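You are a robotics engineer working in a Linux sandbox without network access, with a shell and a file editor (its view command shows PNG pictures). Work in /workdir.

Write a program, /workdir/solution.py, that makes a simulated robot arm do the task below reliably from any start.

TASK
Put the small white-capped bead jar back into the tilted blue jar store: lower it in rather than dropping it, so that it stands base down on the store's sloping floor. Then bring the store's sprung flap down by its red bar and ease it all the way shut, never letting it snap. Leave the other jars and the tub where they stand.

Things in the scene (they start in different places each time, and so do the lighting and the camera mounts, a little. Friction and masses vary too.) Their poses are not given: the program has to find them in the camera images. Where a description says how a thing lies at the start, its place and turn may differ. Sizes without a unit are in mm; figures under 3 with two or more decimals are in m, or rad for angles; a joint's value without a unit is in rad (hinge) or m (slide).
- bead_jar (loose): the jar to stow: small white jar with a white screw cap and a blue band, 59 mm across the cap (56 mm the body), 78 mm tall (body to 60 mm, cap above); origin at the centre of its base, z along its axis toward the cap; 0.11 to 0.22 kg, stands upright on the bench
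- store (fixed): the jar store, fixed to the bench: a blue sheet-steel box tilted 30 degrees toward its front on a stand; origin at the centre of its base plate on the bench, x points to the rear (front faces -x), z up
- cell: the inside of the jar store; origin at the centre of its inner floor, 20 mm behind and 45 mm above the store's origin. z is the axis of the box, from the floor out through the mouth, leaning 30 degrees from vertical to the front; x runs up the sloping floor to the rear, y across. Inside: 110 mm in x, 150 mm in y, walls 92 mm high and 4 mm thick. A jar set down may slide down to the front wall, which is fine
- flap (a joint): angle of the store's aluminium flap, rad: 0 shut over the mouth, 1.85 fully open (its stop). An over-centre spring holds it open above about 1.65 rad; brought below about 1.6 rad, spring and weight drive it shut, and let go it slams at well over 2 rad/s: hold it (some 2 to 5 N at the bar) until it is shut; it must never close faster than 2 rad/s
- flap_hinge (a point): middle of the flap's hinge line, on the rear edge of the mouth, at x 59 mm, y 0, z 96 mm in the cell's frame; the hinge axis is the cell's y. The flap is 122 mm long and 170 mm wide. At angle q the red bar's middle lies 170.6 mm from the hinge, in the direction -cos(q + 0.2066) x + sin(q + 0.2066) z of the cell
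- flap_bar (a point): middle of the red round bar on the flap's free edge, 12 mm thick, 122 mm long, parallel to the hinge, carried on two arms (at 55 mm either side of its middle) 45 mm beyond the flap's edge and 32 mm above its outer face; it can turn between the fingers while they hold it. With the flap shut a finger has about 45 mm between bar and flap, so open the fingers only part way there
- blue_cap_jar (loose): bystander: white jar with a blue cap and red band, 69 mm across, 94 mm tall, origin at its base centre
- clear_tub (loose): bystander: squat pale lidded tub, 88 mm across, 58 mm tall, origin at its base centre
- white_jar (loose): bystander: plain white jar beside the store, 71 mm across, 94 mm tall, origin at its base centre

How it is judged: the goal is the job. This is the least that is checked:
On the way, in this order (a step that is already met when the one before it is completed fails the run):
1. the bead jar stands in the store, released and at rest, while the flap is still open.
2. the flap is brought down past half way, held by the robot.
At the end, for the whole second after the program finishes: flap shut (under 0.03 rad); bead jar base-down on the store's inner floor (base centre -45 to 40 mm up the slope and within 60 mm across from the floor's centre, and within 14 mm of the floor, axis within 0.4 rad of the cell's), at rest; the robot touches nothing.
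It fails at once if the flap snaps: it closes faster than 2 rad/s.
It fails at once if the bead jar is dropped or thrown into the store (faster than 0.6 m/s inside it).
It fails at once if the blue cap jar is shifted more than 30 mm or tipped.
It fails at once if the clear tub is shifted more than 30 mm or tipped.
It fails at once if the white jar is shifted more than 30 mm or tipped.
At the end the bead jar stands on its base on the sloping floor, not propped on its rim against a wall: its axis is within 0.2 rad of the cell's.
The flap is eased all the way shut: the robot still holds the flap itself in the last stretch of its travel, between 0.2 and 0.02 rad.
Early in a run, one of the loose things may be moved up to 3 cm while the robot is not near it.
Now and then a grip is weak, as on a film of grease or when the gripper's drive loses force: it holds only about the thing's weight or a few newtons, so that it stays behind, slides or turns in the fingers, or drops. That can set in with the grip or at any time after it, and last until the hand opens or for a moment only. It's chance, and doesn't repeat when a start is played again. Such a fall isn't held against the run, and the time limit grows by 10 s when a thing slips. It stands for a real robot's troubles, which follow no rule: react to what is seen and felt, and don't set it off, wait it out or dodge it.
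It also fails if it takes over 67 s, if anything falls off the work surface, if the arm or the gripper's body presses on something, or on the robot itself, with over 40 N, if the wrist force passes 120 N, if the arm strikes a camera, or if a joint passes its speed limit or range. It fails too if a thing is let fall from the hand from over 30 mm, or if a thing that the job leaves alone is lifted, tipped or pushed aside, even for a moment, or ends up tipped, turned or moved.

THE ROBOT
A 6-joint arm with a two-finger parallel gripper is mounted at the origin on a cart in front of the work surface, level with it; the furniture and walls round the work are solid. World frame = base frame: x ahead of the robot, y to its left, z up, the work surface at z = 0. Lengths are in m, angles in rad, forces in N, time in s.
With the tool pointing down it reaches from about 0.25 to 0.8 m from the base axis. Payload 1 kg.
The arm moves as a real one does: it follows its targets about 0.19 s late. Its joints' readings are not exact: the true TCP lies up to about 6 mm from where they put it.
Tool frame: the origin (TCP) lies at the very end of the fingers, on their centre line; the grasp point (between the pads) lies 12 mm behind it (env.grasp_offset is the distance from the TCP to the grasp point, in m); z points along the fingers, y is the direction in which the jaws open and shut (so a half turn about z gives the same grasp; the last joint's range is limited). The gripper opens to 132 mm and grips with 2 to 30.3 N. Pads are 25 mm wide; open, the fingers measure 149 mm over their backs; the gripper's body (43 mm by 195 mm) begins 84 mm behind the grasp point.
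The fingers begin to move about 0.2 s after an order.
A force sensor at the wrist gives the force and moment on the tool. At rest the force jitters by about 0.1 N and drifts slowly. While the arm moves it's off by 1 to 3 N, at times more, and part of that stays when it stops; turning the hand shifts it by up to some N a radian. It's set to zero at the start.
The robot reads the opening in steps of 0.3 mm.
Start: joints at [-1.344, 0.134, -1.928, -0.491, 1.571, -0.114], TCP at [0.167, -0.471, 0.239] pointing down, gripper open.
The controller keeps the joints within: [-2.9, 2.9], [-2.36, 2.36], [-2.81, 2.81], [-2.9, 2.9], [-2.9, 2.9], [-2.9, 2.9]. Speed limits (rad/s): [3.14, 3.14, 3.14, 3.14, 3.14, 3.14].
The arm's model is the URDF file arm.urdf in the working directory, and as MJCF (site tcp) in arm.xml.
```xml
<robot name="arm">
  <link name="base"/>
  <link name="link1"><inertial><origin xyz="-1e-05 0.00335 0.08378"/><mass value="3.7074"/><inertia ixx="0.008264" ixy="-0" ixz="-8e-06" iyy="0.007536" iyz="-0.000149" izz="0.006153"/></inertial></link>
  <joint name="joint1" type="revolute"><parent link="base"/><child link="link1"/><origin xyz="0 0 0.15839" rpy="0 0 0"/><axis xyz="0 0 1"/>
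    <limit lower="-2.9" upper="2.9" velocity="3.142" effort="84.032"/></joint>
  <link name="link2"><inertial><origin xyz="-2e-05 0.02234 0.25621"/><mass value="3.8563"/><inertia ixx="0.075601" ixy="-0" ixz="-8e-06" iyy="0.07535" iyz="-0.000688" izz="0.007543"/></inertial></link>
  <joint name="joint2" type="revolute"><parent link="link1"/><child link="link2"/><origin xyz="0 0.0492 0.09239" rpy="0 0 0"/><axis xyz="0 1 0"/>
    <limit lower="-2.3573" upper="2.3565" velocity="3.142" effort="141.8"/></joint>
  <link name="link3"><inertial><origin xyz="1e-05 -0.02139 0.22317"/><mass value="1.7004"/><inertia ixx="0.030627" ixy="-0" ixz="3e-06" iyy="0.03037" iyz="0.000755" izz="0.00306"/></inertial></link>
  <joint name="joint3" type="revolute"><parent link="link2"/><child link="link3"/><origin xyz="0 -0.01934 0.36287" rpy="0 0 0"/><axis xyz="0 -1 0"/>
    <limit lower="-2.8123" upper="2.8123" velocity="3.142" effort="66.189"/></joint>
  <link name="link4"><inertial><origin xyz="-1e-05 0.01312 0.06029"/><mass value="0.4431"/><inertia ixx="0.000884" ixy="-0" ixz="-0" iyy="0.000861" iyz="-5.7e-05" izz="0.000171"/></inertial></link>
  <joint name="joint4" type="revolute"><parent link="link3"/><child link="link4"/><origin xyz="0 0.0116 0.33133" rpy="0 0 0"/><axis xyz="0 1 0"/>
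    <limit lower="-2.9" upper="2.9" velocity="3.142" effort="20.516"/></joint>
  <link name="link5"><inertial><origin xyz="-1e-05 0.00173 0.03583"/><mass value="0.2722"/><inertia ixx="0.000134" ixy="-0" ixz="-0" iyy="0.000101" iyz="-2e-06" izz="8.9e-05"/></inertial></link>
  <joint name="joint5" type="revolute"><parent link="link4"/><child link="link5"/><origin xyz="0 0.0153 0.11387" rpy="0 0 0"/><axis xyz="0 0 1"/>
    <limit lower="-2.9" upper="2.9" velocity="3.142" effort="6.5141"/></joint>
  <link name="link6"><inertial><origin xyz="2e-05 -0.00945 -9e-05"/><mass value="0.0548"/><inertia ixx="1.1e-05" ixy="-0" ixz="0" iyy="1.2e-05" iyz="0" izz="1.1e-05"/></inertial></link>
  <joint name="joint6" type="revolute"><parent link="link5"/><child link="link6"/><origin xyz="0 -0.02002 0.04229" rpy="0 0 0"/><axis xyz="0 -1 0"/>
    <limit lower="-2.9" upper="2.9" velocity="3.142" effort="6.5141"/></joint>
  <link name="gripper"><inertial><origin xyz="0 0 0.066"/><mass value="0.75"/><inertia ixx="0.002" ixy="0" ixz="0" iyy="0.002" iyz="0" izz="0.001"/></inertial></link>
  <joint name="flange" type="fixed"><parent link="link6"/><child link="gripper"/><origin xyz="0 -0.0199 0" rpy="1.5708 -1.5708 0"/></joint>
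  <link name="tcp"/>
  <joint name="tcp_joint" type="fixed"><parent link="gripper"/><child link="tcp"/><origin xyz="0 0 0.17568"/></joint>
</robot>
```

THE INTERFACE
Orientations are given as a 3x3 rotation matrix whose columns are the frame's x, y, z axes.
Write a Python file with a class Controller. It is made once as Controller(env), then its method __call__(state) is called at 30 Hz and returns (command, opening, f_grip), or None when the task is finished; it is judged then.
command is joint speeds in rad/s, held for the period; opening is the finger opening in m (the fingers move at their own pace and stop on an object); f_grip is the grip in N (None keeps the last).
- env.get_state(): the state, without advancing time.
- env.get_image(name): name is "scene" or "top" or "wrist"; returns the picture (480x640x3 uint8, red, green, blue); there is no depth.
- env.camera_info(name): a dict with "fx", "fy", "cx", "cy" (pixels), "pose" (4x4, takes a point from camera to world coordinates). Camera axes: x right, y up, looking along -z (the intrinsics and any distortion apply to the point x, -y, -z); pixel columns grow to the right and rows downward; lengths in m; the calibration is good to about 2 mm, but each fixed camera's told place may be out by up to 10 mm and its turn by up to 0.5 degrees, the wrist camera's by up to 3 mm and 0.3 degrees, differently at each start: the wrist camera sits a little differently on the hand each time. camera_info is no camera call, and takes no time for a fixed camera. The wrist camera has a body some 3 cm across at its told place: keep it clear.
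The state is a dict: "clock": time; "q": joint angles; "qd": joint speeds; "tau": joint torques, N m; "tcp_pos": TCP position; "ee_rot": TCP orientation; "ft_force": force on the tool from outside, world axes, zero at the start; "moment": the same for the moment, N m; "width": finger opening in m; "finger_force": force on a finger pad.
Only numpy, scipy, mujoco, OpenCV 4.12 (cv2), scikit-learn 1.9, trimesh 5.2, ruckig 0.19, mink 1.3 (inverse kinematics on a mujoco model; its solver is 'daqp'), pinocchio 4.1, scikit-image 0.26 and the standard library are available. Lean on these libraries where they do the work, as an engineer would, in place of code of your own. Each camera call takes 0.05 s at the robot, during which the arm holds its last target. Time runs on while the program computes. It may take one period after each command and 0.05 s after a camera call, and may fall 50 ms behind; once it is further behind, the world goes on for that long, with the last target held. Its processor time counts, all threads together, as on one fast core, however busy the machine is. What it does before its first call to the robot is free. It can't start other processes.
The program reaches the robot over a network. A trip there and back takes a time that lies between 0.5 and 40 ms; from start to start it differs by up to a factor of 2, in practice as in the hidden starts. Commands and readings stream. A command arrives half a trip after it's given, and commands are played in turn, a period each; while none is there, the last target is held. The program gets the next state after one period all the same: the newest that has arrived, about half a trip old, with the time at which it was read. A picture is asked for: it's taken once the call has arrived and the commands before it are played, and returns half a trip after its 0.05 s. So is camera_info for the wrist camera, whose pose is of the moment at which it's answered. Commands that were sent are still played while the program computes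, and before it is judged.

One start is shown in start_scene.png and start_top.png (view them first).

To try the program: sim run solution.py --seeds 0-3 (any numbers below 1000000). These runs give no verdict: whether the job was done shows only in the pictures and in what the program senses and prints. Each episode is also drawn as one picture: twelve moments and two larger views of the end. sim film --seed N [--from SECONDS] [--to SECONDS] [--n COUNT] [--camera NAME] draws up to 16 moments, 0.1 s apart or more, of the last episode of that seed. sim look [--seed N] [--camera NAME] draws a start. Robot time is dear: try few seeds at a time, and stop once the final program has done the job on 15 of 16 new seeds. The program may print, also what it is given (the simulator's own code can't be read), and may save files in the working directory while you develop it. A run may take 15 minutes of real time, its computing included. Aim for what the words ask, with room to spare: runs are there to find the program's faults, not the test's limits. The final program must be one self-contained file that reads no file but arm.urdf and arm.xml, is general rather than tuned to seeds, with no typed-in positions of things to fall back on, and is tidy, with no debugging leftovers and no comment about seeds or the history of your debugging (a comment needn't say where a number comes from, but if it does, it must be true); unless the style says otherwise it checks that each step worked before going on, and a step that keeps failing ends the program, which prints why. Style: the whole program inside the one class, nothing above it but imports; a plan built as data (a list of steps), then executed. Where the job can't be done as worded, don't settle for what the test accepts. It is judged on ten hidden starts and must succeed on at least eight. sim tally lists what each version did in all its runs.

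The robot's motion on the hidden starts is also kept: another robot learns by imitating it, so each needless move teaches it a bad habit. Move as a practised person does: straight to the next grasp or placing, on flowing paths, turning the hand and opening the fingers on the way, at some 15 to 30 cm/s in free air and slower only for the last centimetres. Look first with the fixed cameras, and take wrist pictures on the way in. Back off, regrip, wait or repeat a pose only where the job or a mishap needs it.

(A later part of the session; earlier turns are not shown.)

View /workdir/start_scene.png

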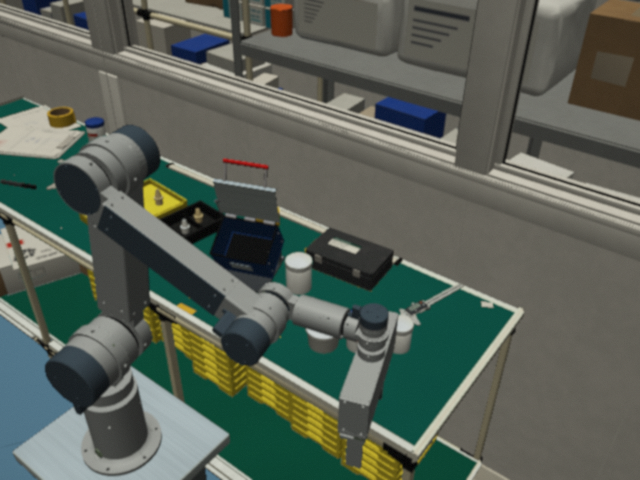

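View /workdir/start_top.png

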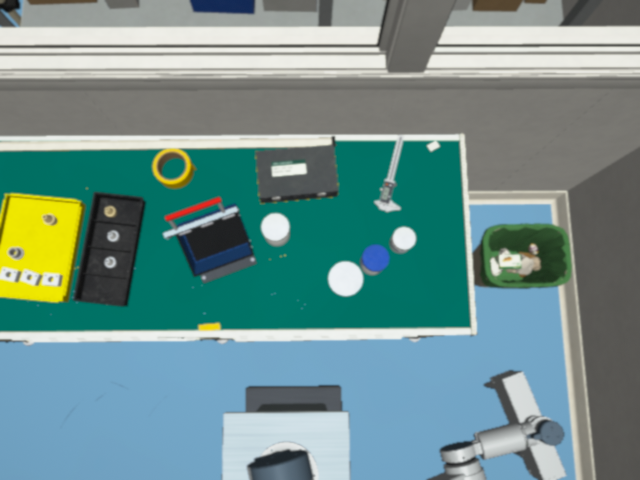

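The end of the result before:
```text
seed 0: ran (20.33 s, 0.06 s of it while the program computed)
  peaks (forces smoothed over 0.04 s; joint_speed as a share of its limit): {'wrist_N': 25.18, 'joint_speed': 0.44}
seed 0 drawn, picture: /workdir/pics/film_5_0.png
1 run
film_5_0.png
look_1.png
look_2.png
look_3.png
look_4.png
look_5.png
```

```bash
cd /workdir; cat > dev/mont.py <<'E'
import sys,pickle,cv2,numpy as np
def mont(ims,cols=3,out='m.png',sc=1):
    ims=[cv2.resize(i,None,fx=sc,fy=sc,interpolation=cv2.INTER_AREA) for i in ims]
    while len(ims)%cols: ims.append(ims[0]*0)
    cv2.imwrite(out,np.vstack([np.hstack(ims[i:i+cols]) for i in range(0,len(ims),cols)]))
def lab(p):
    i=p['im'][...,::-1].copy(); cv2.putText(i,f"{p['name']} {p.get('tag','')} {p['t1']:.2f}",(5,20),0,.6,(0,255,255),2); return i
if __name__=='__main__':
    d=pickle.load(open(sys.argv[1],'rb')); a,b=int(sys.argv[2]),int(sys.argv[3])
    mont([lab(p) for p in d['pics'][a:b]],out=sys.argv[4] if len(sys.argv)>4 else 'm.png')
E
python dev/mont.py data/survey0.pkl 2 11 m.png; python dev/mont.py data/survey0.pkl 11 22 m2.png; python -c "
import pickle
d=pickle.load(open('data/survey0.pkl','rb'))
for p in d['pics']: print(p['name'],p['tag'],[round(p[k],4) for k in ['tin','t0','ta','t1','t2']])
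import matplotlib"
```

View /workdir/m.png

View /workdir/m2.png

View /workdir/pics/film_5_0.png

```text
top top [0.0, 0.0, 0.0, 0.05, 0.05]
scene scene [0.0, 0.05, 0.05, 0.1083, 0.1083]
wrist app [1.6083, 1.6083, 1.6083, 1.6583, 1.6583]
wrist app2 [2.0583, 2.0583, 2.0667, 2.1167, 2.1167]
wrist app3 [3.1167, 3.1167, 3.1167, 3.175, 3.175]
wrist down [4.6417, 4.6417, 4.6417, 4.6917, 4.7]
wrist grip [6.2, 6.2, 6.2, 6.25, 6.25]
wrist c1 [8.3833, 8.3833, 8.3917, 8.4417, 8.4417]
wrist c2 [8.9417, 8.9417, 8.9417, 9.0, 9.0]
wrist c3 [10.0, 10.0, 10.0, 10.05, 10.0583]
top c3 [10.0, 10.0583, 10.0583, 10.1083, 10.1083]
scene c3 [10.0, 10.1083, 10.1083, 10.1583, 10.1583]
wrist c4 [11.525, 11.525, 11.525, 11.5833, 11.5833]
wrist set [14.05, 14.05, 14.05, 14.1083, 14.1083]
wrist rel [15.0083, 15.0083, 15.0083, 15.0583, 15.0667]
wrist out [16.1, 16.1, 16.1, 16.15, 16.15]
top out [16.1, 16.15, 16.15, 16.2083, 16.2083]
scene out [16.1, 16.2083, 16.2083, 16.2583, 16.2583]
wrist b1 [17.325, 17.325, 17.325, 17.375, 17.3833]
wrist b2 [18.8167, 18.8167, 18.8167, 18.8667, 18.8667]
top b2 [18.8167, 18.8667, 18.8667, 18.925, 18.925]
scene b2 [18.8167, 18.925, 18.925, 18.975, 18.975]
Traceback (most recent call last):
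  File "<string>", line 5, in <module>
    import matplotlib
ModuleNotFoundError: No module named 'matplotlib'
```

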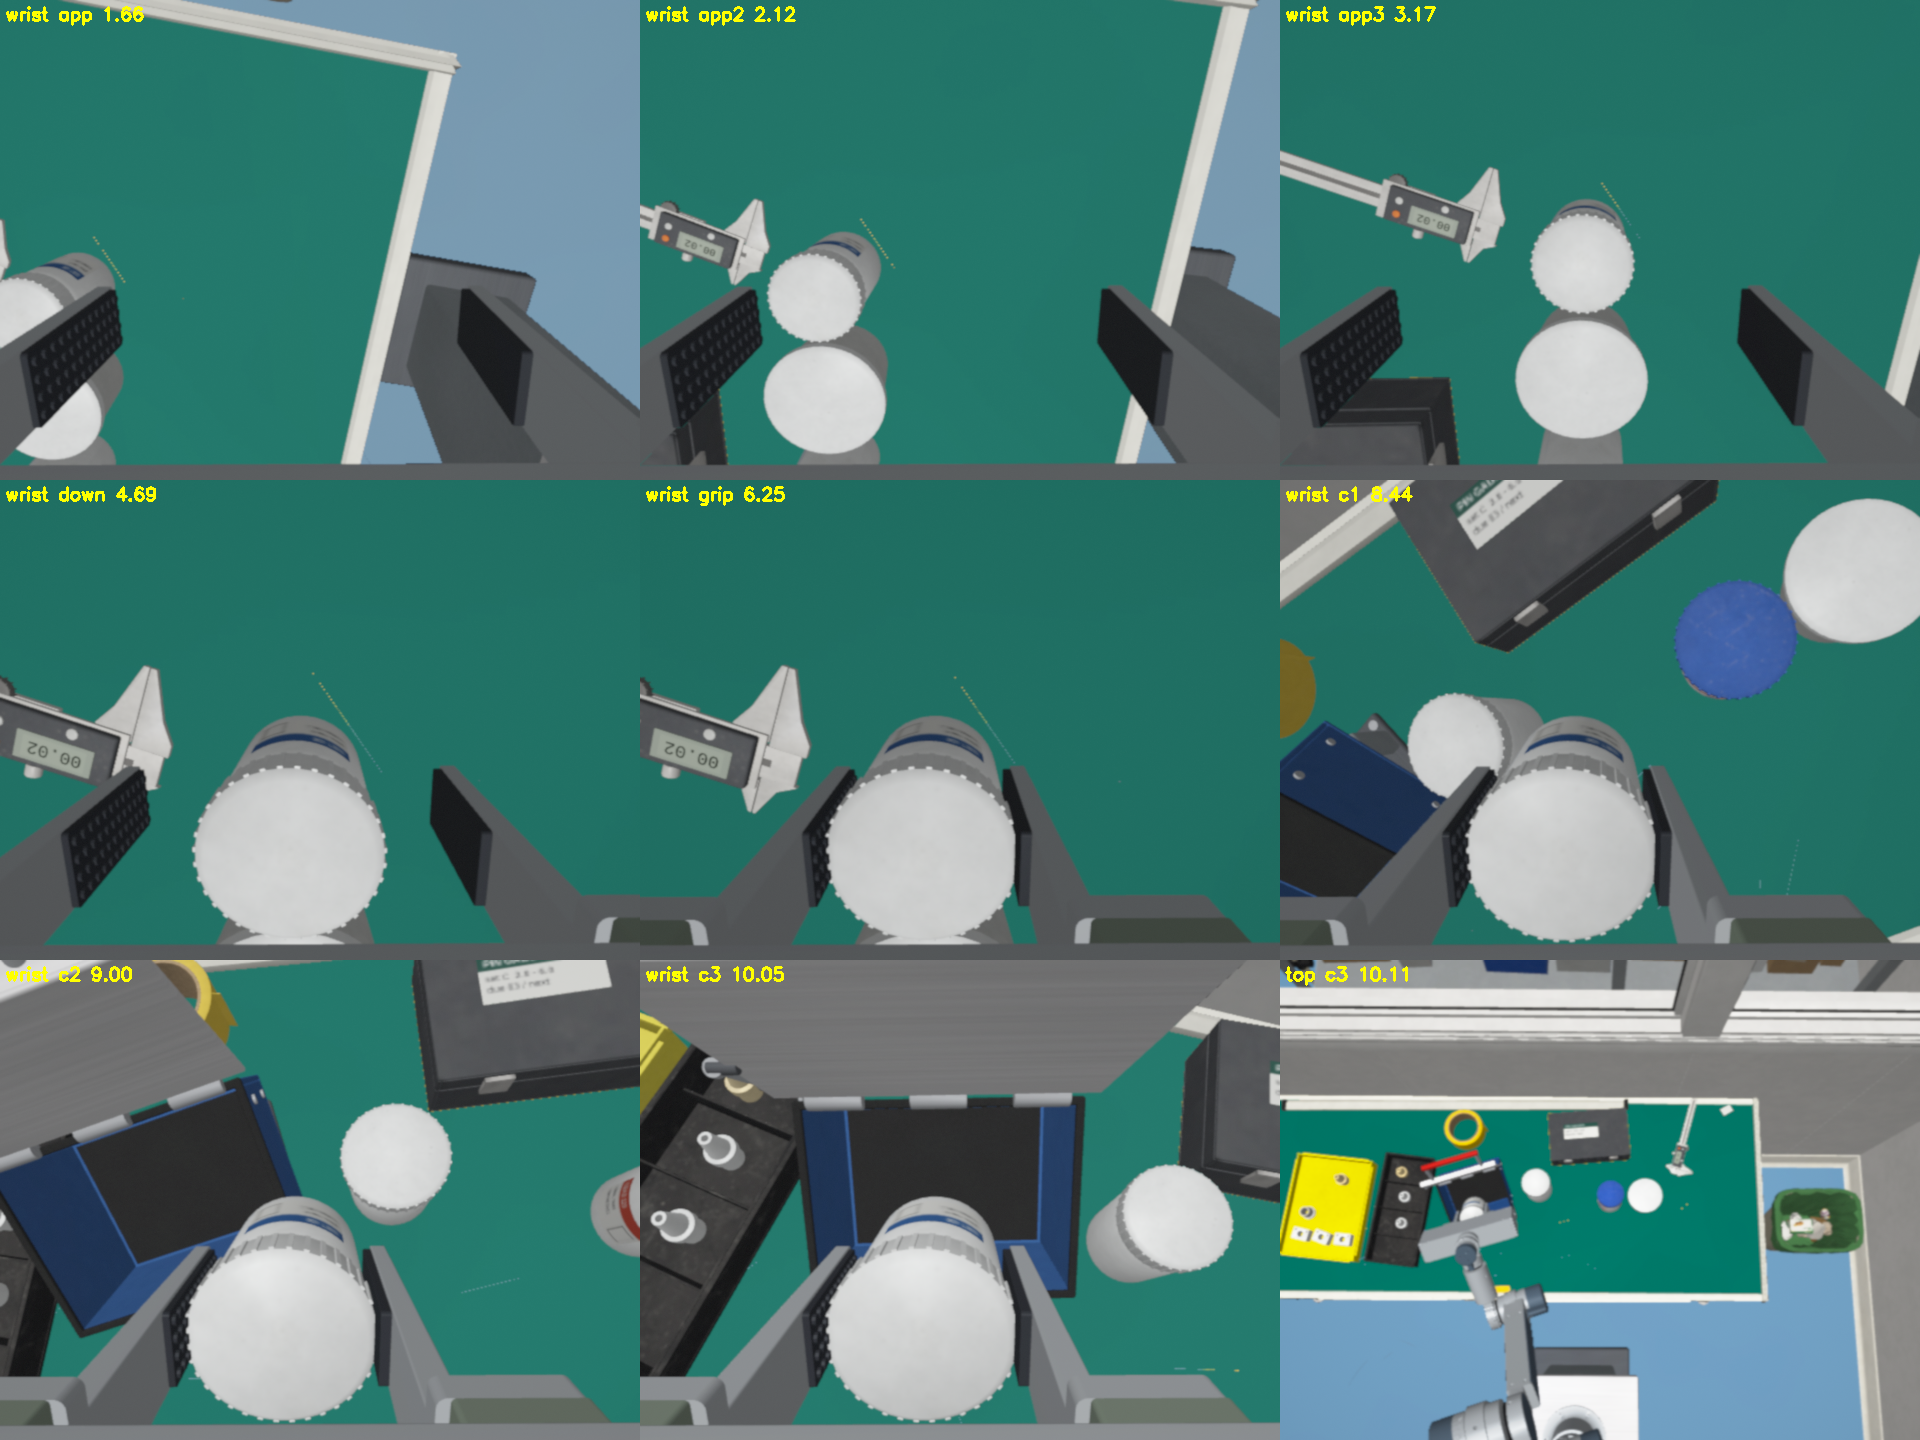

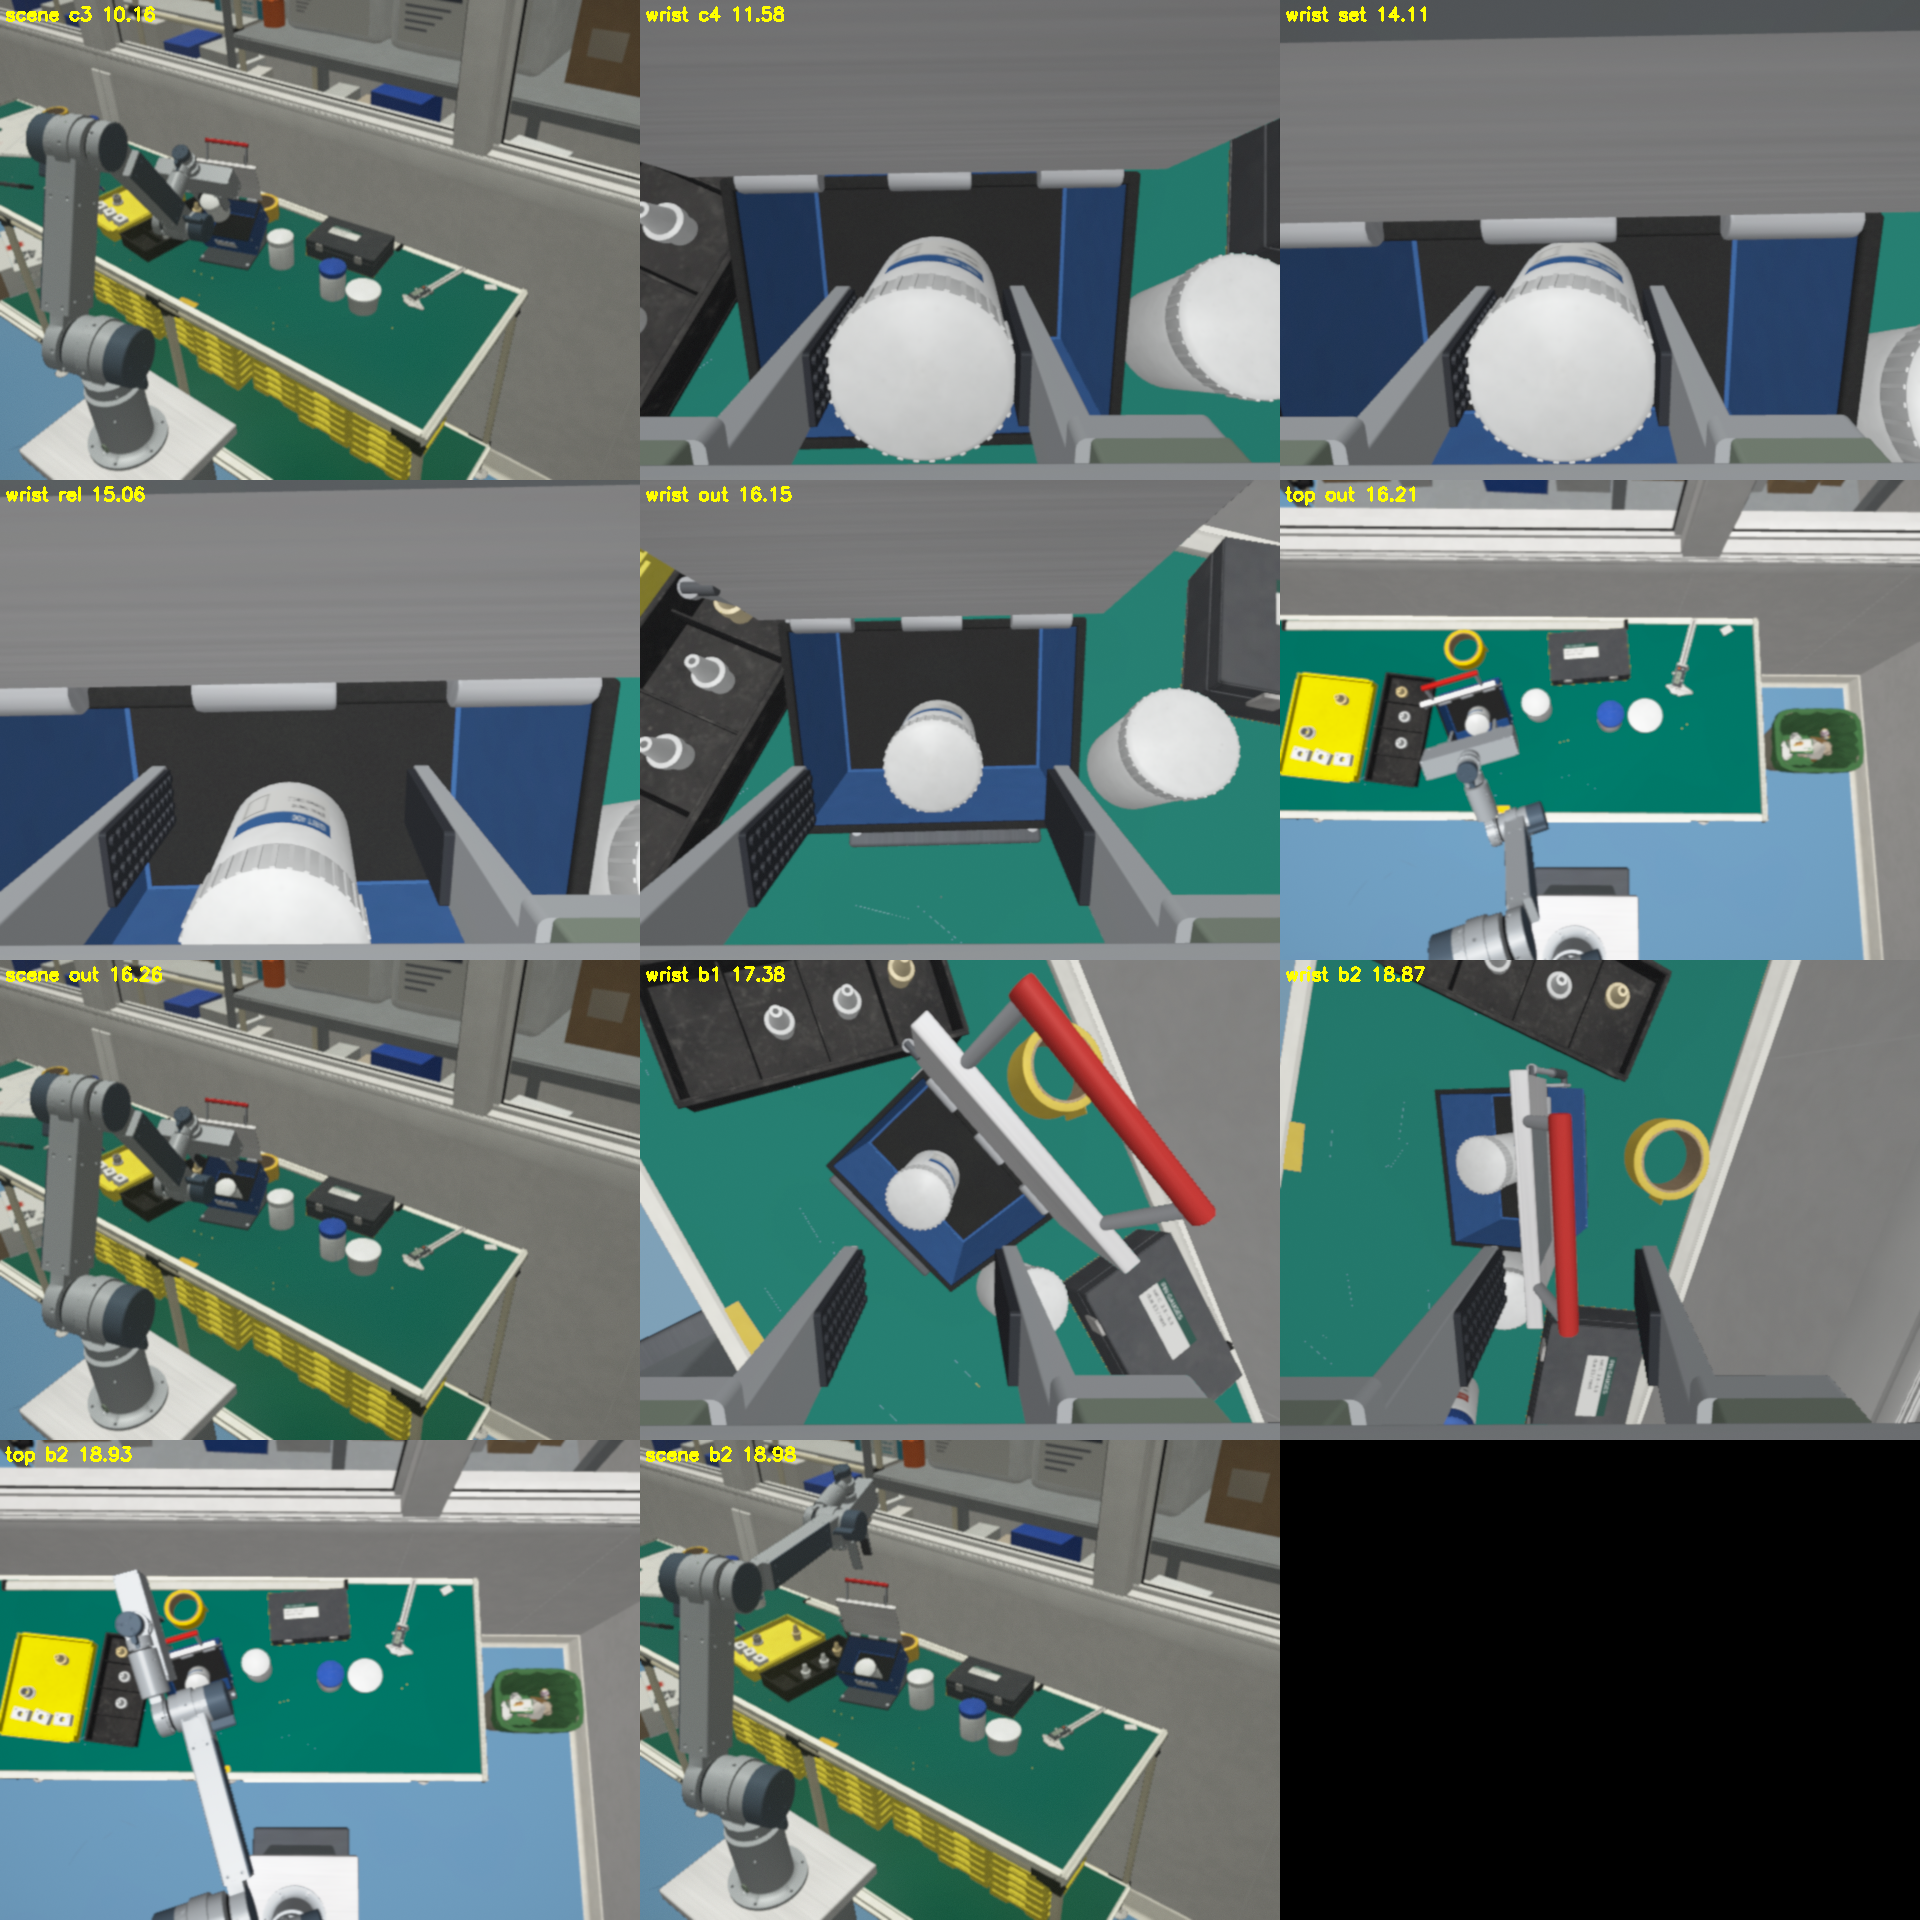

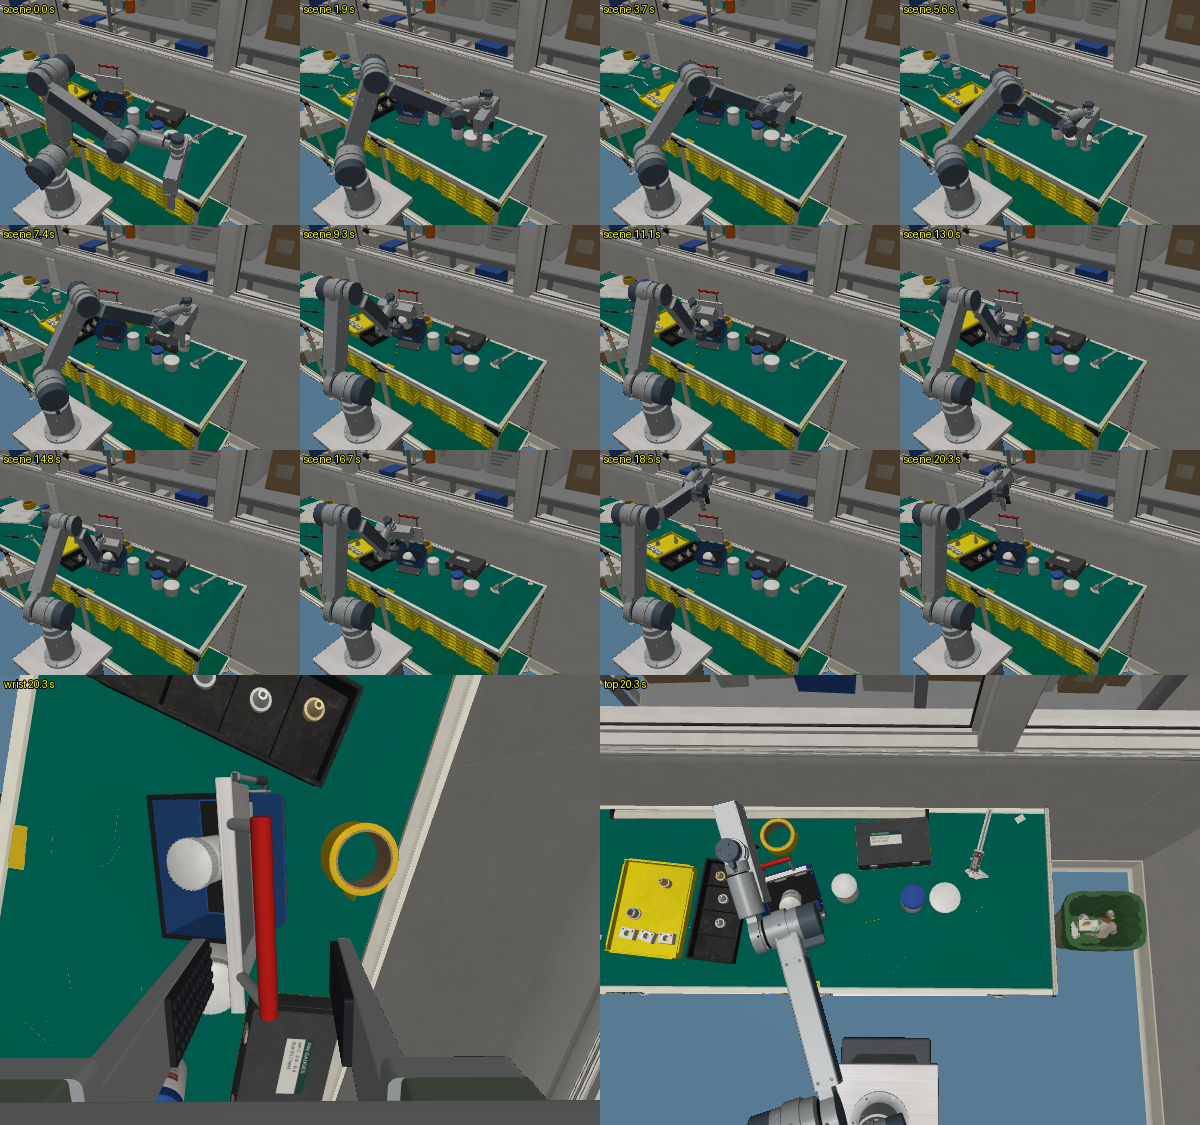

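```bash
cd /workdir; python -c "
import pickle,numpy as np
np.set_printoptions(precision=4,suppress=True,linewidth=200)
d=pickle.load(open('data/survey0.pkl','rb'));print(d['S'],d['yaw'],d['jar'])
from scipy.spatial.transform import Rotation
Rc=Rotation.from_euler('ZY',[d['yaw'],-np.pi/6]).as_matrix()
for i,l in enumerate(d['log']):
    t=l['clock']
    if i%6==0 or 12.7<t<13.7 or 4.7<t<5.8 or 14.1<t<14.7:
        print('%.2f'%t,l['tcp_pos'],((l['pose'][:3]-l['tcp_pos'])*1000).round(1),(l['ft_force']@Rc).round(1),(l['moment']@l['ee_rot']).round(2),'%.4f %.3f %.1f'%(l['width'],l['opening'],l['finger_force']))
"
```

```text
[0.6173 0.2619 0.    ] 0.2936729741143942 [ 0.6134 -0.2644]
0.00 [ 0.1671 -0.471   0.238 ] [ 0.  0. -0.] [0. 0. 0.] [ 0.  0. -0.] 0.1318 0.132 0.0
0.31 [ 0.1671 -0.4711  0.2381] [ 9.1  4.3 -1.9] [-0.  -0.1 -0.2] [ 0.01 -0.    0.01] 0.1318 0.132 0.0
0.51 [ 0.1765 -0.469   0.2387] [35.5 18.8 -9.5] [-0.9  0.2  0.5] [-0.06  0.01 -0.  ] 0.1318 0.132 0.0
0.71 [ 0.2102 -0.4534  0.2345] [ 51.5  26.2 -15.1] [-1.   0.1  1. ] [-0.03 -0.01  0.01] 0.1318 0.132 0.0
0.91 [ 0.2581 -0.4316  0.2257] [ 53.6  27.5 -16.2] [-0.6 -0.5 -0.2] [-0.02  0.02  0.  ] 0.1318 0.132 0.0
1.11 [ 0.3067 -0.4061  0.2127] [ 55.   25.2 -13.1] [-0.2  0.4 -0.8] [-0.   -0.01 -0.  ] 0.1318 0.132 0.0
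1.31 [ 0.3568 -0.3833  0.2033] [ 55.   25.5 -13.5] [-1.   0.8  0. ] [ 0.   -0.01 -0.  ] 0.1318 0.132 0.0
1.51 [ 0.4067 -0.3602  0.1935] [ 55.1  25.6 -13.6] [ 0.4 -0.  -0.8] [-0.  0.  0.] 0.1318 0.132 0.0
1.76 [ 0.466  -0.3328  0.182 ] [ 45.8  21.4 -12. ] [-0.1  0.2 -0.9] [ 0.01 -0.03 -0.  ] 0.1318 0.132 0.0
1.96 [ 0.5084 -0.3142  0.1747] [ 53.3  25.8 -14.5] [ 0.2 -0.9 -0.4] [-0.01 -0.   -0.01] 0.1318 0.132 0.0
2.22 [ 0.5673 -0.2867  0.1631] [ 33.6  16.5 -10.6] [-0.4 -0.4 -0.1] [ 0.02 -0.    0.  ] 0.1318 0.132 0.0
2.42 [ 0.5973 -0.2726  0.1572] [15.9  8.1 -7.2] [ 0.6 -0.2 -0.7] [ 0.04 -0.01  0.01] 0.1318 0.132 0.0
2.62 [ 0.6113 -0.2656  0.1529] [ 2.   1.1 -2.9] [ 0.5 -0.1 -0.7] [ 0.03 -0.01 -0.  ] 0.1318 0.132 0.0
2.82 [ 0.613  -0.265   0.1514] [ 0.4  0.6 -1.4] [ 0.2 -0.4 -0.5] [ 0.01 -0.   -0.01] 0.1318 0.132 0.0
3.02 [ 0.6134 -0.2649  0.1509] [-0.   0.4 -0.9] [ 0.2 -0.4 -0.1] [ 0.01 -0.   -0.  ] 0.1318 0.132 0.0
3.27 [ 0.6136 -0.2646  0.1506] [-0.2  0.2 -2.6] [ 0.4 -0.2 -0.6] [ 0.03  0.01 -0.  ] 0.1318 0.110 0.0
3.48 [ 0.6142 -0.2649  0.1486] [ -0.8   0.4 -22.6] [0.3 0.1 0.1] [-0.01 -0.   -0.  ] 0.1173 0.110 0.0
3.67 [ 0.6149 -0.2653  0.1291] [ -1.6   0.8 -33. ] [-0.1  0.1 -0. ] [ 0.01 -0.01 -0.  ] 0.1102 0.110 0.0
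3.88 [ 0.6141 -0.2648  0.0986] [ -0.7   0.4 -32.6] [ 0.7 -0.1 -0.5] [ 0.02 -0.   -0.01] 0.1099 0.110 0.0
4.08 [ 0.6141 -0.2648  0.0688] [ -0.7   0.4 -30.1] [ 0.6 -0.5 -0. ] [0.01 0.01 0.  ] 0.1099 0.110 0.0
4.28 [ 0.6135 -0.2645  0.0419] [-0.2  0.1 -9.9] [ 0.3 -0.1 -0.5] [ 0.02  0.01 -0.01] 0.1099 0.110 0.0
4.47 [ 0.6137 -0.2646  0.0336] [-0.3  0.2 -1.6] [ 0.5  0.1 -0.6] [0.02 0.01 0.01] 0.1099 0.110 0.0
4.73 [ 0.614  -0.2648  0.0333] [-0.7  0.3 -1.3] [ 0.3 -0.3 -0.1] [0.02 0.   0.  ] 0.1099 0.000 0.0
4.77 [ 0.614  -0.2648  0.0332] [-0.7  0.3 -1.2] [ 0.  -0.3 -0.2] [ 0.02 -0.   -0.  ] 0.1099 0.000 0.0
4.80 [ 0.614  -0.2648  0.0332] [-0.6  0.3 -1.2] [ 0.3 -0.1 -0.4] [ 0. -0.  0.] 0.1099 0.000 0.0
4.83 [ 0.614  -0.2647  0.0331] [-0.6  0.3 -1.1] [ 0.2 -0.3 -0.1] [0.02 0.   0.  ] 0.1099 0.000 0.0
4.87 [ 0.614  -0.2647  0.033 ] [-0.6  0.3 -1. ] [ 0.2 -0.3 -0.1] [0.01 0.   0.01] 0.1099 0.000 0.0
4.90 [ 0.6139 -0.2647  0.033 ] [-0.6  0.3 -1. ] [ 0.4 -0.2 -0.3] [ 0.02  0.01 -0.  ] 0.1099 0.000 0.0
4.93 [ 0.6138 -0.2647  0.0329] [-0.5  0.2 -0.9] [ 0.4  0.1 -0.4] [-0.01  0.    0.  ] 0.1073 0.000 0.0
4.97 [ 0.6137 -0.2646  0.0327] [-0.4  0.2 -0.7] [ 0.2 -0.1 -0.2] [ 0.  0. -0.] 0.1018 0.000 0.0
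5.00 [ 0.6137 -0.2646  0.0326] [-0.3  0.1 -0.6] [ 0.  -0.1 -0.2] [-0.   -0.01  0.  ] 0.0949 0.000 0.0
5.03 [ 0.6136 -0.2646  0.0326] [-0.3  0.1 -0.6] [ 0.  -0.2 -0.3] [ 0.   -0.    0.01] 0.0876 0.000 0.0
5.07 [ 0.6136 -0.2646  0.0326] [-0.3  0.1 -0.6] [ 0.  -0.3 -0.3] [ 0.01 -0.   -0.  ] 0.0800 0.000 0.0
5.10 [ 0.6136 -0.2646  0.0325] [-0.3  0.1 -0.5] [ 0.  -0.2 -0.3] [-0.    0.01  0.01] 0.0721 0.000 0.0
5.13 [ 0.6136 -0.2646  0.0325] [-0.3  0.1 -0.5] [-0.  -0.3 -0.2] [0.   0.   0.01] 0.0639 0.000 0.0
5.17 [ 0.6137 -0.2646  0.0326] [-0.3  0.2 -0.6] [ 2.6 -1.8 -1. ] [0.74 0.01 0.04] 0.0563 0.000 19.3
5.20 [ 0.6136 -0.2646  0.0325] [-0.3  0.1 -0.5] [-0.1 -0.3 -0.1] [-0.05 -0.03  0.02] 0.0560 0.000 25.0
5.23 [ 0.6136 -0.2645  0.0325] [-0.3  0.1 -0.5] [ 0.3 -0.5  0.3] [-0.04  0.04 -0.  ] 0.0560 0.000 25.0
5.27 [ 0.6136 -0.2646  0.0325] [-0.3  0.1 -0.5] [ 0.2 -0.6  0. ] [-0.01  0.03  0.01] 0.0560 0.000 25.0
5.30 [ 0.6136 -0.2646  0.0325] [-0.3  0.1 -0.5] [ 0.1 -0.3 -0.3] [ 0.01  0.03 -0.  ] 0.0560 0.000 25.0
5.33 [ 0.6136 -0.2646  0.0325] [-0.3  0.1 -0.5] [ 0.1 -0.5  0.1] [-0.02  0.03  0.02] 0.0560 0.000 25.0
5.37 [ 0.6136 -0.2646  0.0325] [-0.3  0.1 -0.5] [ 0.4 -0.5 -0.1] [-0.01  0.03 -0.  ] 0.0560 0.000 25.0
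5.40 [ 0.6136 -0.2646  0.0325] [-0.3  0.1 -0.5] [-0.1 -0.2 -0.2] [-0.02  0.03  0.02] 0.0560 0.000 25.0
5.43 [ 0.6136 -0.2646  0.0325] [-0.3  0.1 -0.5] [ 0.  -0.3 -0.2] [-0.01  0.03  0.  ] 0.0560 0.000 25.0
5.47 [ 0.6136 -0.2646  0.0325] [-0.3  0.1 -0.5] [ 0.1 -0.3 -0.1] [-0.01  0.03 -0.01] 0.0560 0.000 25.0
5.50 [ 0.6136 -0.2646  0.0325] [-0.3  0.1 -0.5] [-0.2 -0.4 -0.2] [-0.02  0.04  0.  ] 0.0560 0.000 25.0
5.53 [ 0.6136 -0.2646  0.0325] [-0.3  0.1 -0.5] [-0.1 -0.5 -0.3] [-0.01  0.03  0.  ] 0.0560 0.000 25.0
5.57 [ 0.6136 -0.2646  0.0325] [-0.3  0.1 -0.5] [-0.  -0.5 -0. ] [-0.01  0.02  0.01] 0.0560 0.000 25.0
5.60 [ 0.6136 -0.2646  0.0325] [-0.3  0.1 -0.5] [-0.2 -0.7 -0.1] [-0.01  0.03 -0.  ] 0.0560 0.000 25.0
5.63 [ 0.6136 -0.2646  0.0325] [-0.3  0.1 -0.5] [ 0.1 -0.4  0. ] [-0.03  0.03  0.  ] 0.0560 0.000 25.0
5.67 [ 0.6136 -0.2646  0.0325] [-0.3  0.1 -0.5] [ 0.2 -0.4  0.1] [-0.02  0.03 -0.  ] 0.0560 0.000 25.0
5.70 [ 0.6136 -0.2646  0.0325] [-0.3  0.1 -0.5] [-0.1 -0.2 -0. ] [-0.02  0.02  0.01] 0.0560 0.000 25.0
5.73 [ 0.6136 -0.2646  0.0325] [-0.3  0.1 -0.5] [ 0.3 -0.5  0.2] [-0.02  0.04 -0.  ] 0.0560 0.000 25.0
5.77 [ 0.6136 -0.2646  0.0325] [-0.3  0.1 -0.5] [-0.  -0.4 -0.3] [-0.01  0.04  0.01] 0.0560 0.000 25.0
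5.93 [ 0.6136 -0.2646  0.0325] [-0.3  0.1 -0.5] [ 0.1 -0.2 -0.3] [-0.02  0.03 -0.  ] 0.0560 0.000 25.0
6.13 [ 0.6136 -0.2646  0.0325] [-0.3  0.1 -0.5] [ 0.  -0.4 -0. ] [-0.02  0.04  0.  ] 0.0560 0.000 25.0
6.38 [ 0.6136 -0.2646  0.0325] [-0.3  0.1  3.3] [ 0.  -0.3 -0.2] [-0.02  0.02 -0.  ] 0.0560 0.000 25.0
6.58 [ 0.6123 -0.2638  0.0331] [ 1.1 -0.6 32.6] [-1.3  0.  -2.6] [-0. -0. -0.] 0.0560 0.000 25.0
6.78 [ 0.6107 -0.263   0.0605] [ 2.6 -1.4 58.7] [-1.5 -0.4 -2.1] [0.01 0.02 0.01] 0.0560 0.000 25.0
6.98 [ 0.6111 -0.2632  0.1107] [ 2.2 -1.  57.8] [-0.6 -0.2 -1.9] [0.   0.02 0.  ] 0.0560 0.000 25.0
7.18 [ 0.612  -0.2634  0.1598] [-0.9 13.6 29.1] [-0.2  0.  -1. ] [0.03 0.04 0.01] 0.0560 0.000 25.0
7.38 [ 0.6121 -0.2501  0.1865] [-7.6 44.4  3.2] [-0.1 -1.1 -1.3] [ 0.    0.09 -0.  ] 0.0560 0.000 25.0
7.58 [ 0.6054 -0.2088  0.189 ] [-9.2 58.3  0.4] [-0.4 -0.5 -2.5] [-0.05  0.04  0.  ] 0.0560 0.000 25.0
7.78 [ 0.5974 -0.155   0.1892] [-9.6 59.9  0. ] [-1.   0.7 -2. ] [-0.12 -0.02  0.01] 0.0560 0.000 25.0
7.98 [ 0.5892 -0.0997  0.189 ] [-9.6 60.  -0.1] [-2.4  0.3 -0.8] [-0.17 -0.07 -0.01] 0.0560 0.000 25.0
8.18 [ 0.5808 -0.0445  0.1887] [-9.6 60.1 -0.1] [-1.9  0.8 -1. ] [-0.21 -0.14 -0.02] 0.0560 0.000 25.0
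8.38 [0.5725 0.0109 0.1884] [-9.7 60.2 -0.1] [-2.5  0.3 -0.1] [-0.2  -0.22 -0.  ] 0.0560 0.000 25.0
8.64 [0.5636 0.0707 0.1898] [-9.  55.7 -1.7] [-3.2 -1.4 -0.8] [-0.25 -0.29 -0.  ] 0.0560 0.000 25.0
8.84 [0.5563 0.1222 0.1922] [-10.1  59.5  -4.3] [-3.7  0.1 -1.2] [-0.18 -0.4  -0.03] 0.0560 0.000 25.0
9.10 [0.5456 0.1882 0.191 ] [-5.9 36.4 -3.4] [-4.2  0.  -1.2] [-0.08 -0.51 -0.02] 0.0560 0.000 25.0
9.30 [0.5384 0.2204 0.1887] [-0.6 17.3 -1.2] [-4.4 -0.3 -1.4] [-0.   -0.58 -0.02] 0.0560 0.000 25.0
9.50 [0.5371 0.2357 0.1883] [ 0.6  2.2 -0.7] [-3.9 -0.3 -1.4] [-0.   -0.54 -0.04] 0.0560 0.000 25.0
9.70 [0.5378 0.2371 0.1883] [-0.1  0.8 -0.7] [-4.  -1.2 -0.9] [-0.04 -0.55 -0.03] 0.0560 0.000 25.0
9.90 [0.538  0.2374 0.1882] [-0.2  0.4 -0.7] [-3.9 -0.9 -0.9] [-0.03 -0.56 -0.02] 0.0560 0.000 25.0
10.26 [0.5379 0.2379 0.1881] [ 1.   0.3 -2.1] [-3.9 -0.9 -0.7] [-0.03 -0.55 -0.03] 0.0560 0.000 25.0
10.46 [0.5399 0.2385 0.1864] [  9.6   2.9 -13.5] [-3.9 -0.6 -1. ] [-0.03 -0.57 -0.03] 0.0560 0.000 25.0
10.66 [0.5492 0.2417 0.1741] [ 12.6   3.4 -16.6] [-3.3 -1.6 -1.1] [-0.04 -0.55 -0.02] 0.0560 0.000 25.0
10.86 [0.5609 0.2456 0.1587] [ 13.1   3.2 -16.6] [-4.1 -0.8 -0.9] [-0.02 -0.55 -0.03] 0.0560 0.000 25.0
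11.06 [0.573  0.2497 0.1437] [ 10.8   2.  -13.7] [-3.5 -0.9 -1. ] [-0.01 -0.55 -0.04] 0.0560 0.000 25.0
11.26 [0.5818 0.2528 0.1318] [ 2.6 -0.8 -2.7] [-4.2 -1.  -1.1] [-0.01 -0.55 -0.05] 0.0560 0.000 25.0
11.46 [0.5841 0.2524 0.1302] [ 0.3 -0.5 -1.1] [-3.6 -0.9 -1.3] [-0.02 -0.55 -0.03] 0.0560 0.000 25.0
11.72 [0.5846 0.2521 0.13  ] [ 1.6  0.4 -4.2] [-3.8 -0.6 -1.1] [-0.02 -0.56 -0.03] 0.0560 0.000 25.0
11.92 [0.5871 0.2528 0.1263] [  8.1   2.4 -16.7] [-3.1 -0.9 -0.7] [-0.01 -0.55 -0.02] 0.0560 0.000 25.0
12.12 [0.5951 0.2552 0.1109] [  9.1   2.7 -17.5] [-3.5 -0.9 -1.2] [-0.03 -0.55 -0.02] 0.0560 0.000 25.0
12.32 [0.6032 0.2576 0.0953] [ 2.8  0.9 -5.2] [-3.6 -0.5 -1.8] [-0.02 -0.54 -0.03] 0.0560 0.000 25.0
12.52 [0.606  0.2584 0.091 ] [ 2.   0.6 -4.3] [-3.6 -0.7 -1.5] [-0.03 -0.54 -0.02] 0.0560 0.000 25.0
12.72 [0.6081 0.2592 0.0879] [ 2.2  0.6 -5.7] [-4.  -0.6 -1.3] [-0.01 -0.56 -0.03] 0.0560 0.000 25.0
12.75 [0.6085 0.2593 0.0871] [ 2.2  0.6 -5.6] [-3.9 -0.5 -0.5] [-0.01 -0.54 -0.02] 0.0560 0.000 25.0
12.78 [0.6088 0.2594 0.0863] [ 2.3  0.6 -5.5] [-3.6 -0.5 -1. ] [-0.02 -0.54 -0.02] 0.0560 0.000 25.0
12.82 [0.6092 0.2595 0.0855] [ 2.3  0.6 -5.4] [-3.9 -0.7 -1.3] [-0.02 -0.54 -0.02] 0.0560 0.000 25.0
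12.85 [0.6096 0.2597 0.0848] [ 2.3  0.6 -5.4] [-3.9 -0.7 -0.8] [-0.02 -0.55 -0.02] 0.0560 0.000 25.0
12.88 [0.6099 0.2598 0.084 ] [ 2.3  0.6 -5.3] [-3.8 -0.6 -0.8] [-0.02 -0.55 -0.03] 0.0560 0.000 25.0
12.92 [0.6103 0.2599 0.0833] [ 2.4  0.6 -5.3] [-4.1 -1.1 -1. ] [-0.03 -0.55 -0.03] 0.0560 0.000 25.0
12.95 [0.6107 0.2601 0.0825] [ 2.4  0.6 -5.3] [-3.9 -1.1 -0.9] [-0.03 -0.55 -0.01] 0.0560 0.000 25.0
12.98 [0.6111 0.2602 0.0818] [ 2.4  0.5 -5.3] [-3.7 -1.  -0.9] [-0.03 -0.55 -0.03] 0.0560 0.000 25.0
13.02 [0.6115 0.2603 0.0811] [ 2.4  0.5 -5.3] [-3.5 -1.2 -1.4] [-0.03 -0.55 -0.03] 0.0560 0.000 25.0
13.05 [0.6119 0.2605 0.0803] [ 2.4  0.5 -5.3] [-3.6 -0.9 -1. ] [-0.02 -0.55 -0.02] 0.0560 0.000 25.0
13.08 [0.6123 0.2606 0.0796] [ 2.4  0.5 -5.3] [-3.2 -0.6 -0.8] [-0.02 -0.54 -0.03] 0.0560 0.000 25.0
13.12 [0.6127 0.2607 0.0789] [ 2.4  0.5 -5.3] [-3.8 -0.5 -0.9] [-0.02 -0.56 -0.03] 0.0560 0.000 25.0
13.15 [0.6131 0.2608 0.0782] [ 2.4  0.5 -5.3] [-3.6 -0.8 -1.3] [-0.   -0.55 -0.02] 0.0560 0.000 25.0
13.18 [0.6135 0.2609 0.0774] [ 2.3  0.6 -5.3] [-3.8 -0.4 -0.9] [-0.02 -0.56 -0.03] 0.0560 0.000 25.0
13.22 [0.614  0.2609 0.0767] [ 2.3  0.7 -5.3] [-3.8 -0.9 -1. ] [-0.03 -0.55 -0.04] 0.0560 0.000 25.0
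13.25 [0.6145 0.2609 0.0763] [ 1.8  0.7 -4.9] [-7.3 -2.  11.5] [-0.02 -1.04 -0.05] 0.0560 0.000 25.0
13.28 [0.6154 0.2613 0.0768] [ 0.9  0.3 -5.4] [-7.2 -1.9 13.1] [ 0.09 -1.04 -0.06] 0.0560 0.000 25.0
13.32 [0.6162 0.2616 0.0773] [ 0.  -0.1 -5.9] [-6.6 -1.7 16.9] [ 0.15 -1.04 -0.07] 0.0560 0.000 25.0
13.35 [0.6171 0.262  0.0778] [-0.8 -0.4 -6.3] [-6.3 -1.3 19.3] [ 0.2  -1.05 -0.06] 0.0560 0.000 25.0
13.38 [0.6177 0.2622 0.0782] [-1.5 -0.6 -6.7] [-6.8 -1.2 20.8] [ 0.23 -1.1  -0.07] 0.0560 0.000 25.0
13.42 [0.6182 0.2624 0.0785] [-2.  -0.8 -7. ] [-7.  -0.8 22.5] [ 0.26 -1.12 -0.07] 0.0560 0.000 25.0
13.45 [0.6186 0.2625 0.0787] [-2.3 -0.9 -7.2] [-7.2 -0.6 23.8] [ 0.28 -1.15 -0.07] 0.0560 0.000 25.0
13.48 [0.6188 0.2626 0.0788] [-2.5 -1.  -7.3] [-7.6 -0.8 24.1] [ 0.27 -1.17 -0.07] 0.0560 0.000 25.0
13.52 [0.619  0.2627 0.0789] [-2.7 -1.1 -7.4] [-7.3 -0.7 24.6] [ 0.29 -1.17 -0.06] 0.0560 0.000 25.0
13.55 [0.619  0.2627 0.0789] [-2.8 -1.1 -7.4] [-7.5 -0.9 24.6] [ 0.29 -1.17 -0.07] 0.0560 0.000 25.0
13.58 [0.6191 0.2627 0.0789] [-2.8 -1.1 -7.5] [-7.3 -1.  24.9] [ 0.28 -1.18 -0.06] 0.0560 0.000 25.0
13.62 [0.6191 0.2627 0.079 ] [-2.9 -1.1 -7.5] [-7.4 -1.3 24.9] [ 0.24 -1.19 -0.07] 0.0560 0.000 25.0
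13.65 [0.6192 0.2627 0.079 ] [-2.9 -1.1 -7.5] [-7.6 -1.2 24.9] [ 0.25 -1.19 -0.06] 0.0560 0.000 25.0
13.68 [0.6192 0.2627 0.079 ] [-2.9 -1.1 -7.5] [-7.3 -1.3 24.9] [ 0.25 -1.18 -0.06] 0.0560 0.000 25.0
13.72 [0.6192 0.2627 0.079 ] [-2.9 -1.2 -7.5] [-7.6 -1.3 25. ] [ 0.26 -1.19 -0.05] 0.0560 0.000 25.0
13.92 [0.6192 0.2628 0.079 ] [-2.9 -1.2 -7.6] [-7.7 -1.3 25.2] [ 0.27 -1.2  -0.06] 0.0560 0.000 25.0
14.14 [0.6192 0.2628 0.079 ] [-3.  -1.2 -7.6] [-7.6 -1.4 24.9] [ 0.27 -1.2  -0.07] 0.0560 0.090 25.0
14.18 [0.6192 0.2628 0.079 ] [-3.  -1.2 -7.6] [-7.6 -1.2 25.2] [ 0.26 -1.21 -0.06] 0.0560 0.090 25.0
14.21 [0.6192 0.2628 0.079 ] [-3.  -1.2 -7.6] [-7.5 -1.4 25.4] [ 0.26 -1.21 -0.07] 0.0560 0.090 25.0
14.24 [0.6192 0.2628 0.079 ] [-3.  -1.2 -7.6] [-7.4 -1.3 25.3] [ 0.27 -1.21 -0.06] 0.0560 0.090 25.0
14.28 [0.6192 0.2628 0.079 ] [-2.9 -1.2 -7.6] [-7.5 -1.4 25.2] [ 0.26 -1.21 -0.07] 0.0560 0.090 25.0
14.31 [0.6192 0.2628 0.079 ] [-3.  -1.2 -7.6] [-7.5 -1.5 25.2] [ 0.27 -1.21 -0.07] 0.0560 0.090 25.0
14.34 [0.6188 0.2625 0.0776] [-2.5 -0.9 -6.1] [-4.7 -1.   0.1] [-0.04 -0.53 -0.03] 0.0589 0.090 0.0
14.38 [0.6184 0.2623 0.0762] [-2.1 -0.7 -4.7] [-2.8 -1.4  0.9] [-0.06 -0.39 -0.02] 0.0642 0.090 0.0
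14.41 [0.6181 0.2622 0.0751] [-1.8 -0.7 -3.6] [-2.6 -1.   0.4] [-0.03 -0.37 -0.02] 0.0710 0.090 0.0
14.44 [0.6179 0.2622 0.0742] [-1.6 -0.6 -2.8] [-3.3 -0.7 -0.2] [-0.01 -0.41 -0.02] 0.0784 0.090 0.0
14.47 [0.6177 0.2621 0.0737] [-1.4 -0.5 -2.3] [-2.8 -1.   0.4] [-0.04 -0.38 -0.02] 0.0842 0.090 0.0
14.51 [0.6176 0.2621 0.0734] [-1.3 -0.5 -1.9] [-2.7 -0.6  0.7] [-0.04 -0.39 -0.03] 0.0871 0.090 0.0
14.54 [0.6176 0.2621 0.0732] [-1.3 -0.5 -1.8] [-3.1 -0.8  0.5] [-0.02 -0.39 -0.02] 0.0886 0.090 0.0
14.57 [0.6175 0.262  0.0732] [-1.3 -0.5 -1.7] [-2.9 -0.9  0.7] [-0.04 -0.39 -0.03] 0.0894 0.090 0.0
14.61 [0.6175 0.262  0.0731] [-1.2 -0.4 -1.6] [-3.  -0.9  0.6] [-0.02 -0.39 -0.02] 0.0897 0.090 0.0
14.64 [0.6175 0.262  0.073 ] [-1.2 -0.4 -1.6] [-3.3 -1.   0.3] [-0.02 -0.39 -0.02] 0.0899 0.090 0.0
14.68 [0.6175 0.262  0.073 ] [-1.2 -0.4 -1.5] [-3.  -0.8  0.2] [-0.03 -0.39 -0.03] 0.0899 0.090 0.0
14.78 [0.6174 0.262  0.0728] [-1.1 -0.4 -1.4] [-2.9 -0.8  0.2] [-0.02 -0.39 -0.03] 0.0899 0.090 0.0
14.97 [0.6174 0.2619 0.0727] [-1.1 -0.3 -1.3] [-2.9 -0.8  0.3] [-0.03 -0.37 -0.02] 0.0899 0.090 0.0
15.23 [0.6167 0.2616 0.072 ] [-4.1 -1.1  4.9] [-2.8 -1.2  0.5] [-0.03 -0.38 -0.01] 0.0899 0.090 0.0
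15.43 [0.611  0.2596 0.0736] [-17.8  -5.   31.8] [-3.1 -0.9 -0.6] [-0.03 -0.4  -0.02] 0.0899 0.090 0.0
15.63 [0.5938 0.2538 0.102 ] [-30.1  -8.1  46.6] [-2.6 -1.  -0.4] [-0.01 -0.38 -0.02] 0.0899 0.090 0.0
15.83 [0.5674 0.2449 0.1434] [-23.4  -5.1  34.2] [-2.4 -0.5  0.7] [-0.02 -0.39 -0.04] 0.0899 0.090 0.0
16.03 [0.548  0.2383 0.1737] [-7.9  0.3  9.5] [-2.4 -1.   0.8] [-0.03 -0.38 -0.03] 0.0899 0.090 0.0
16.39 [0.5408 0.2377 0.1825] [-0.9  0.8  3.7] [-3.2 -0.8  0.7] [-0.01 -0.39 -0.02] 0.0899 0.050 0.0
16.59 [0.5388 0.2378 0.1848] [-0.1  0.3 23.7] [-3.5 -0.7  0.1] [-0.   -0.38 -0.03] 0.0676 0.050 0.0
16.79 [0.5363 0.237  0.2033] [ 0.1  0.4 45.3] [-3.6 -1.  -0.2] [ 0.02 -0.4  -0.02] 0.0502 0.050 0.0
16.99 [0.5352 0.2367 0.2417] [-1.2 -0.  48.7] [-3.1 -2.1  0.6] [ 0.09 -0.34 -0.02] 0.0500 0.050 0.0
17.19 [0.5332 0.2365 0.2835] [-1.2 -0.4 42.5] [-3.  -2.6  0.7] [ 0.15 -0.28 -0.04] 0.0500 0.050 0.0
17.45 [0.5312 0.2362 0.3267] [ 0.7 -0.1 13.2] [-3.4 -3.   1.2] [ 0.17 -0.25 -0.05] 0.0500 0.050 0.0
17.65 [0.5307 0.2362 0.3366] [17.9  4.9 12.1] [-3.6 -2.9  0.1] [ 0.2  -0.25 -0.05] 0.0500 0.050 0.0
17.85 [0.5454 0.2414 0.3498] [40.9 11.2 17.5] [-3.3 -2.7  0.2] [ 0.23 -0.21 -0.04] 0.0500 0.050 0.0
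18.05 [0.5799 0.2533 0.3677] [36.2  8.2 14.4] [-2.8 -3.3  1.4] [ 0.2  -0.16 -0.04] 0.0500 0.050 0.0
18.25 [0.6092 0.2634 0.3824] [12.9 -0.1  2.6] [-2.4 -3.9  0.7] [ 0.15 -0.14 -0.03] 0.0500 0.050 0.0
18.45 [0.618  0.2656 0.386 ] [ 4.1 -2.2 -1. ] [-2.1 -3.8  1.2] [ 0.18 -0.14 -0.04] 0.0500 0.050 0.0
18.65 [0.6206 0.2641 0.3859] [ 1.5 -0.7 -0.9] [-2.3 -3.4  0.5] [ 0.19 -0.13 -0.05] 0.0500 0.050 0.0
```

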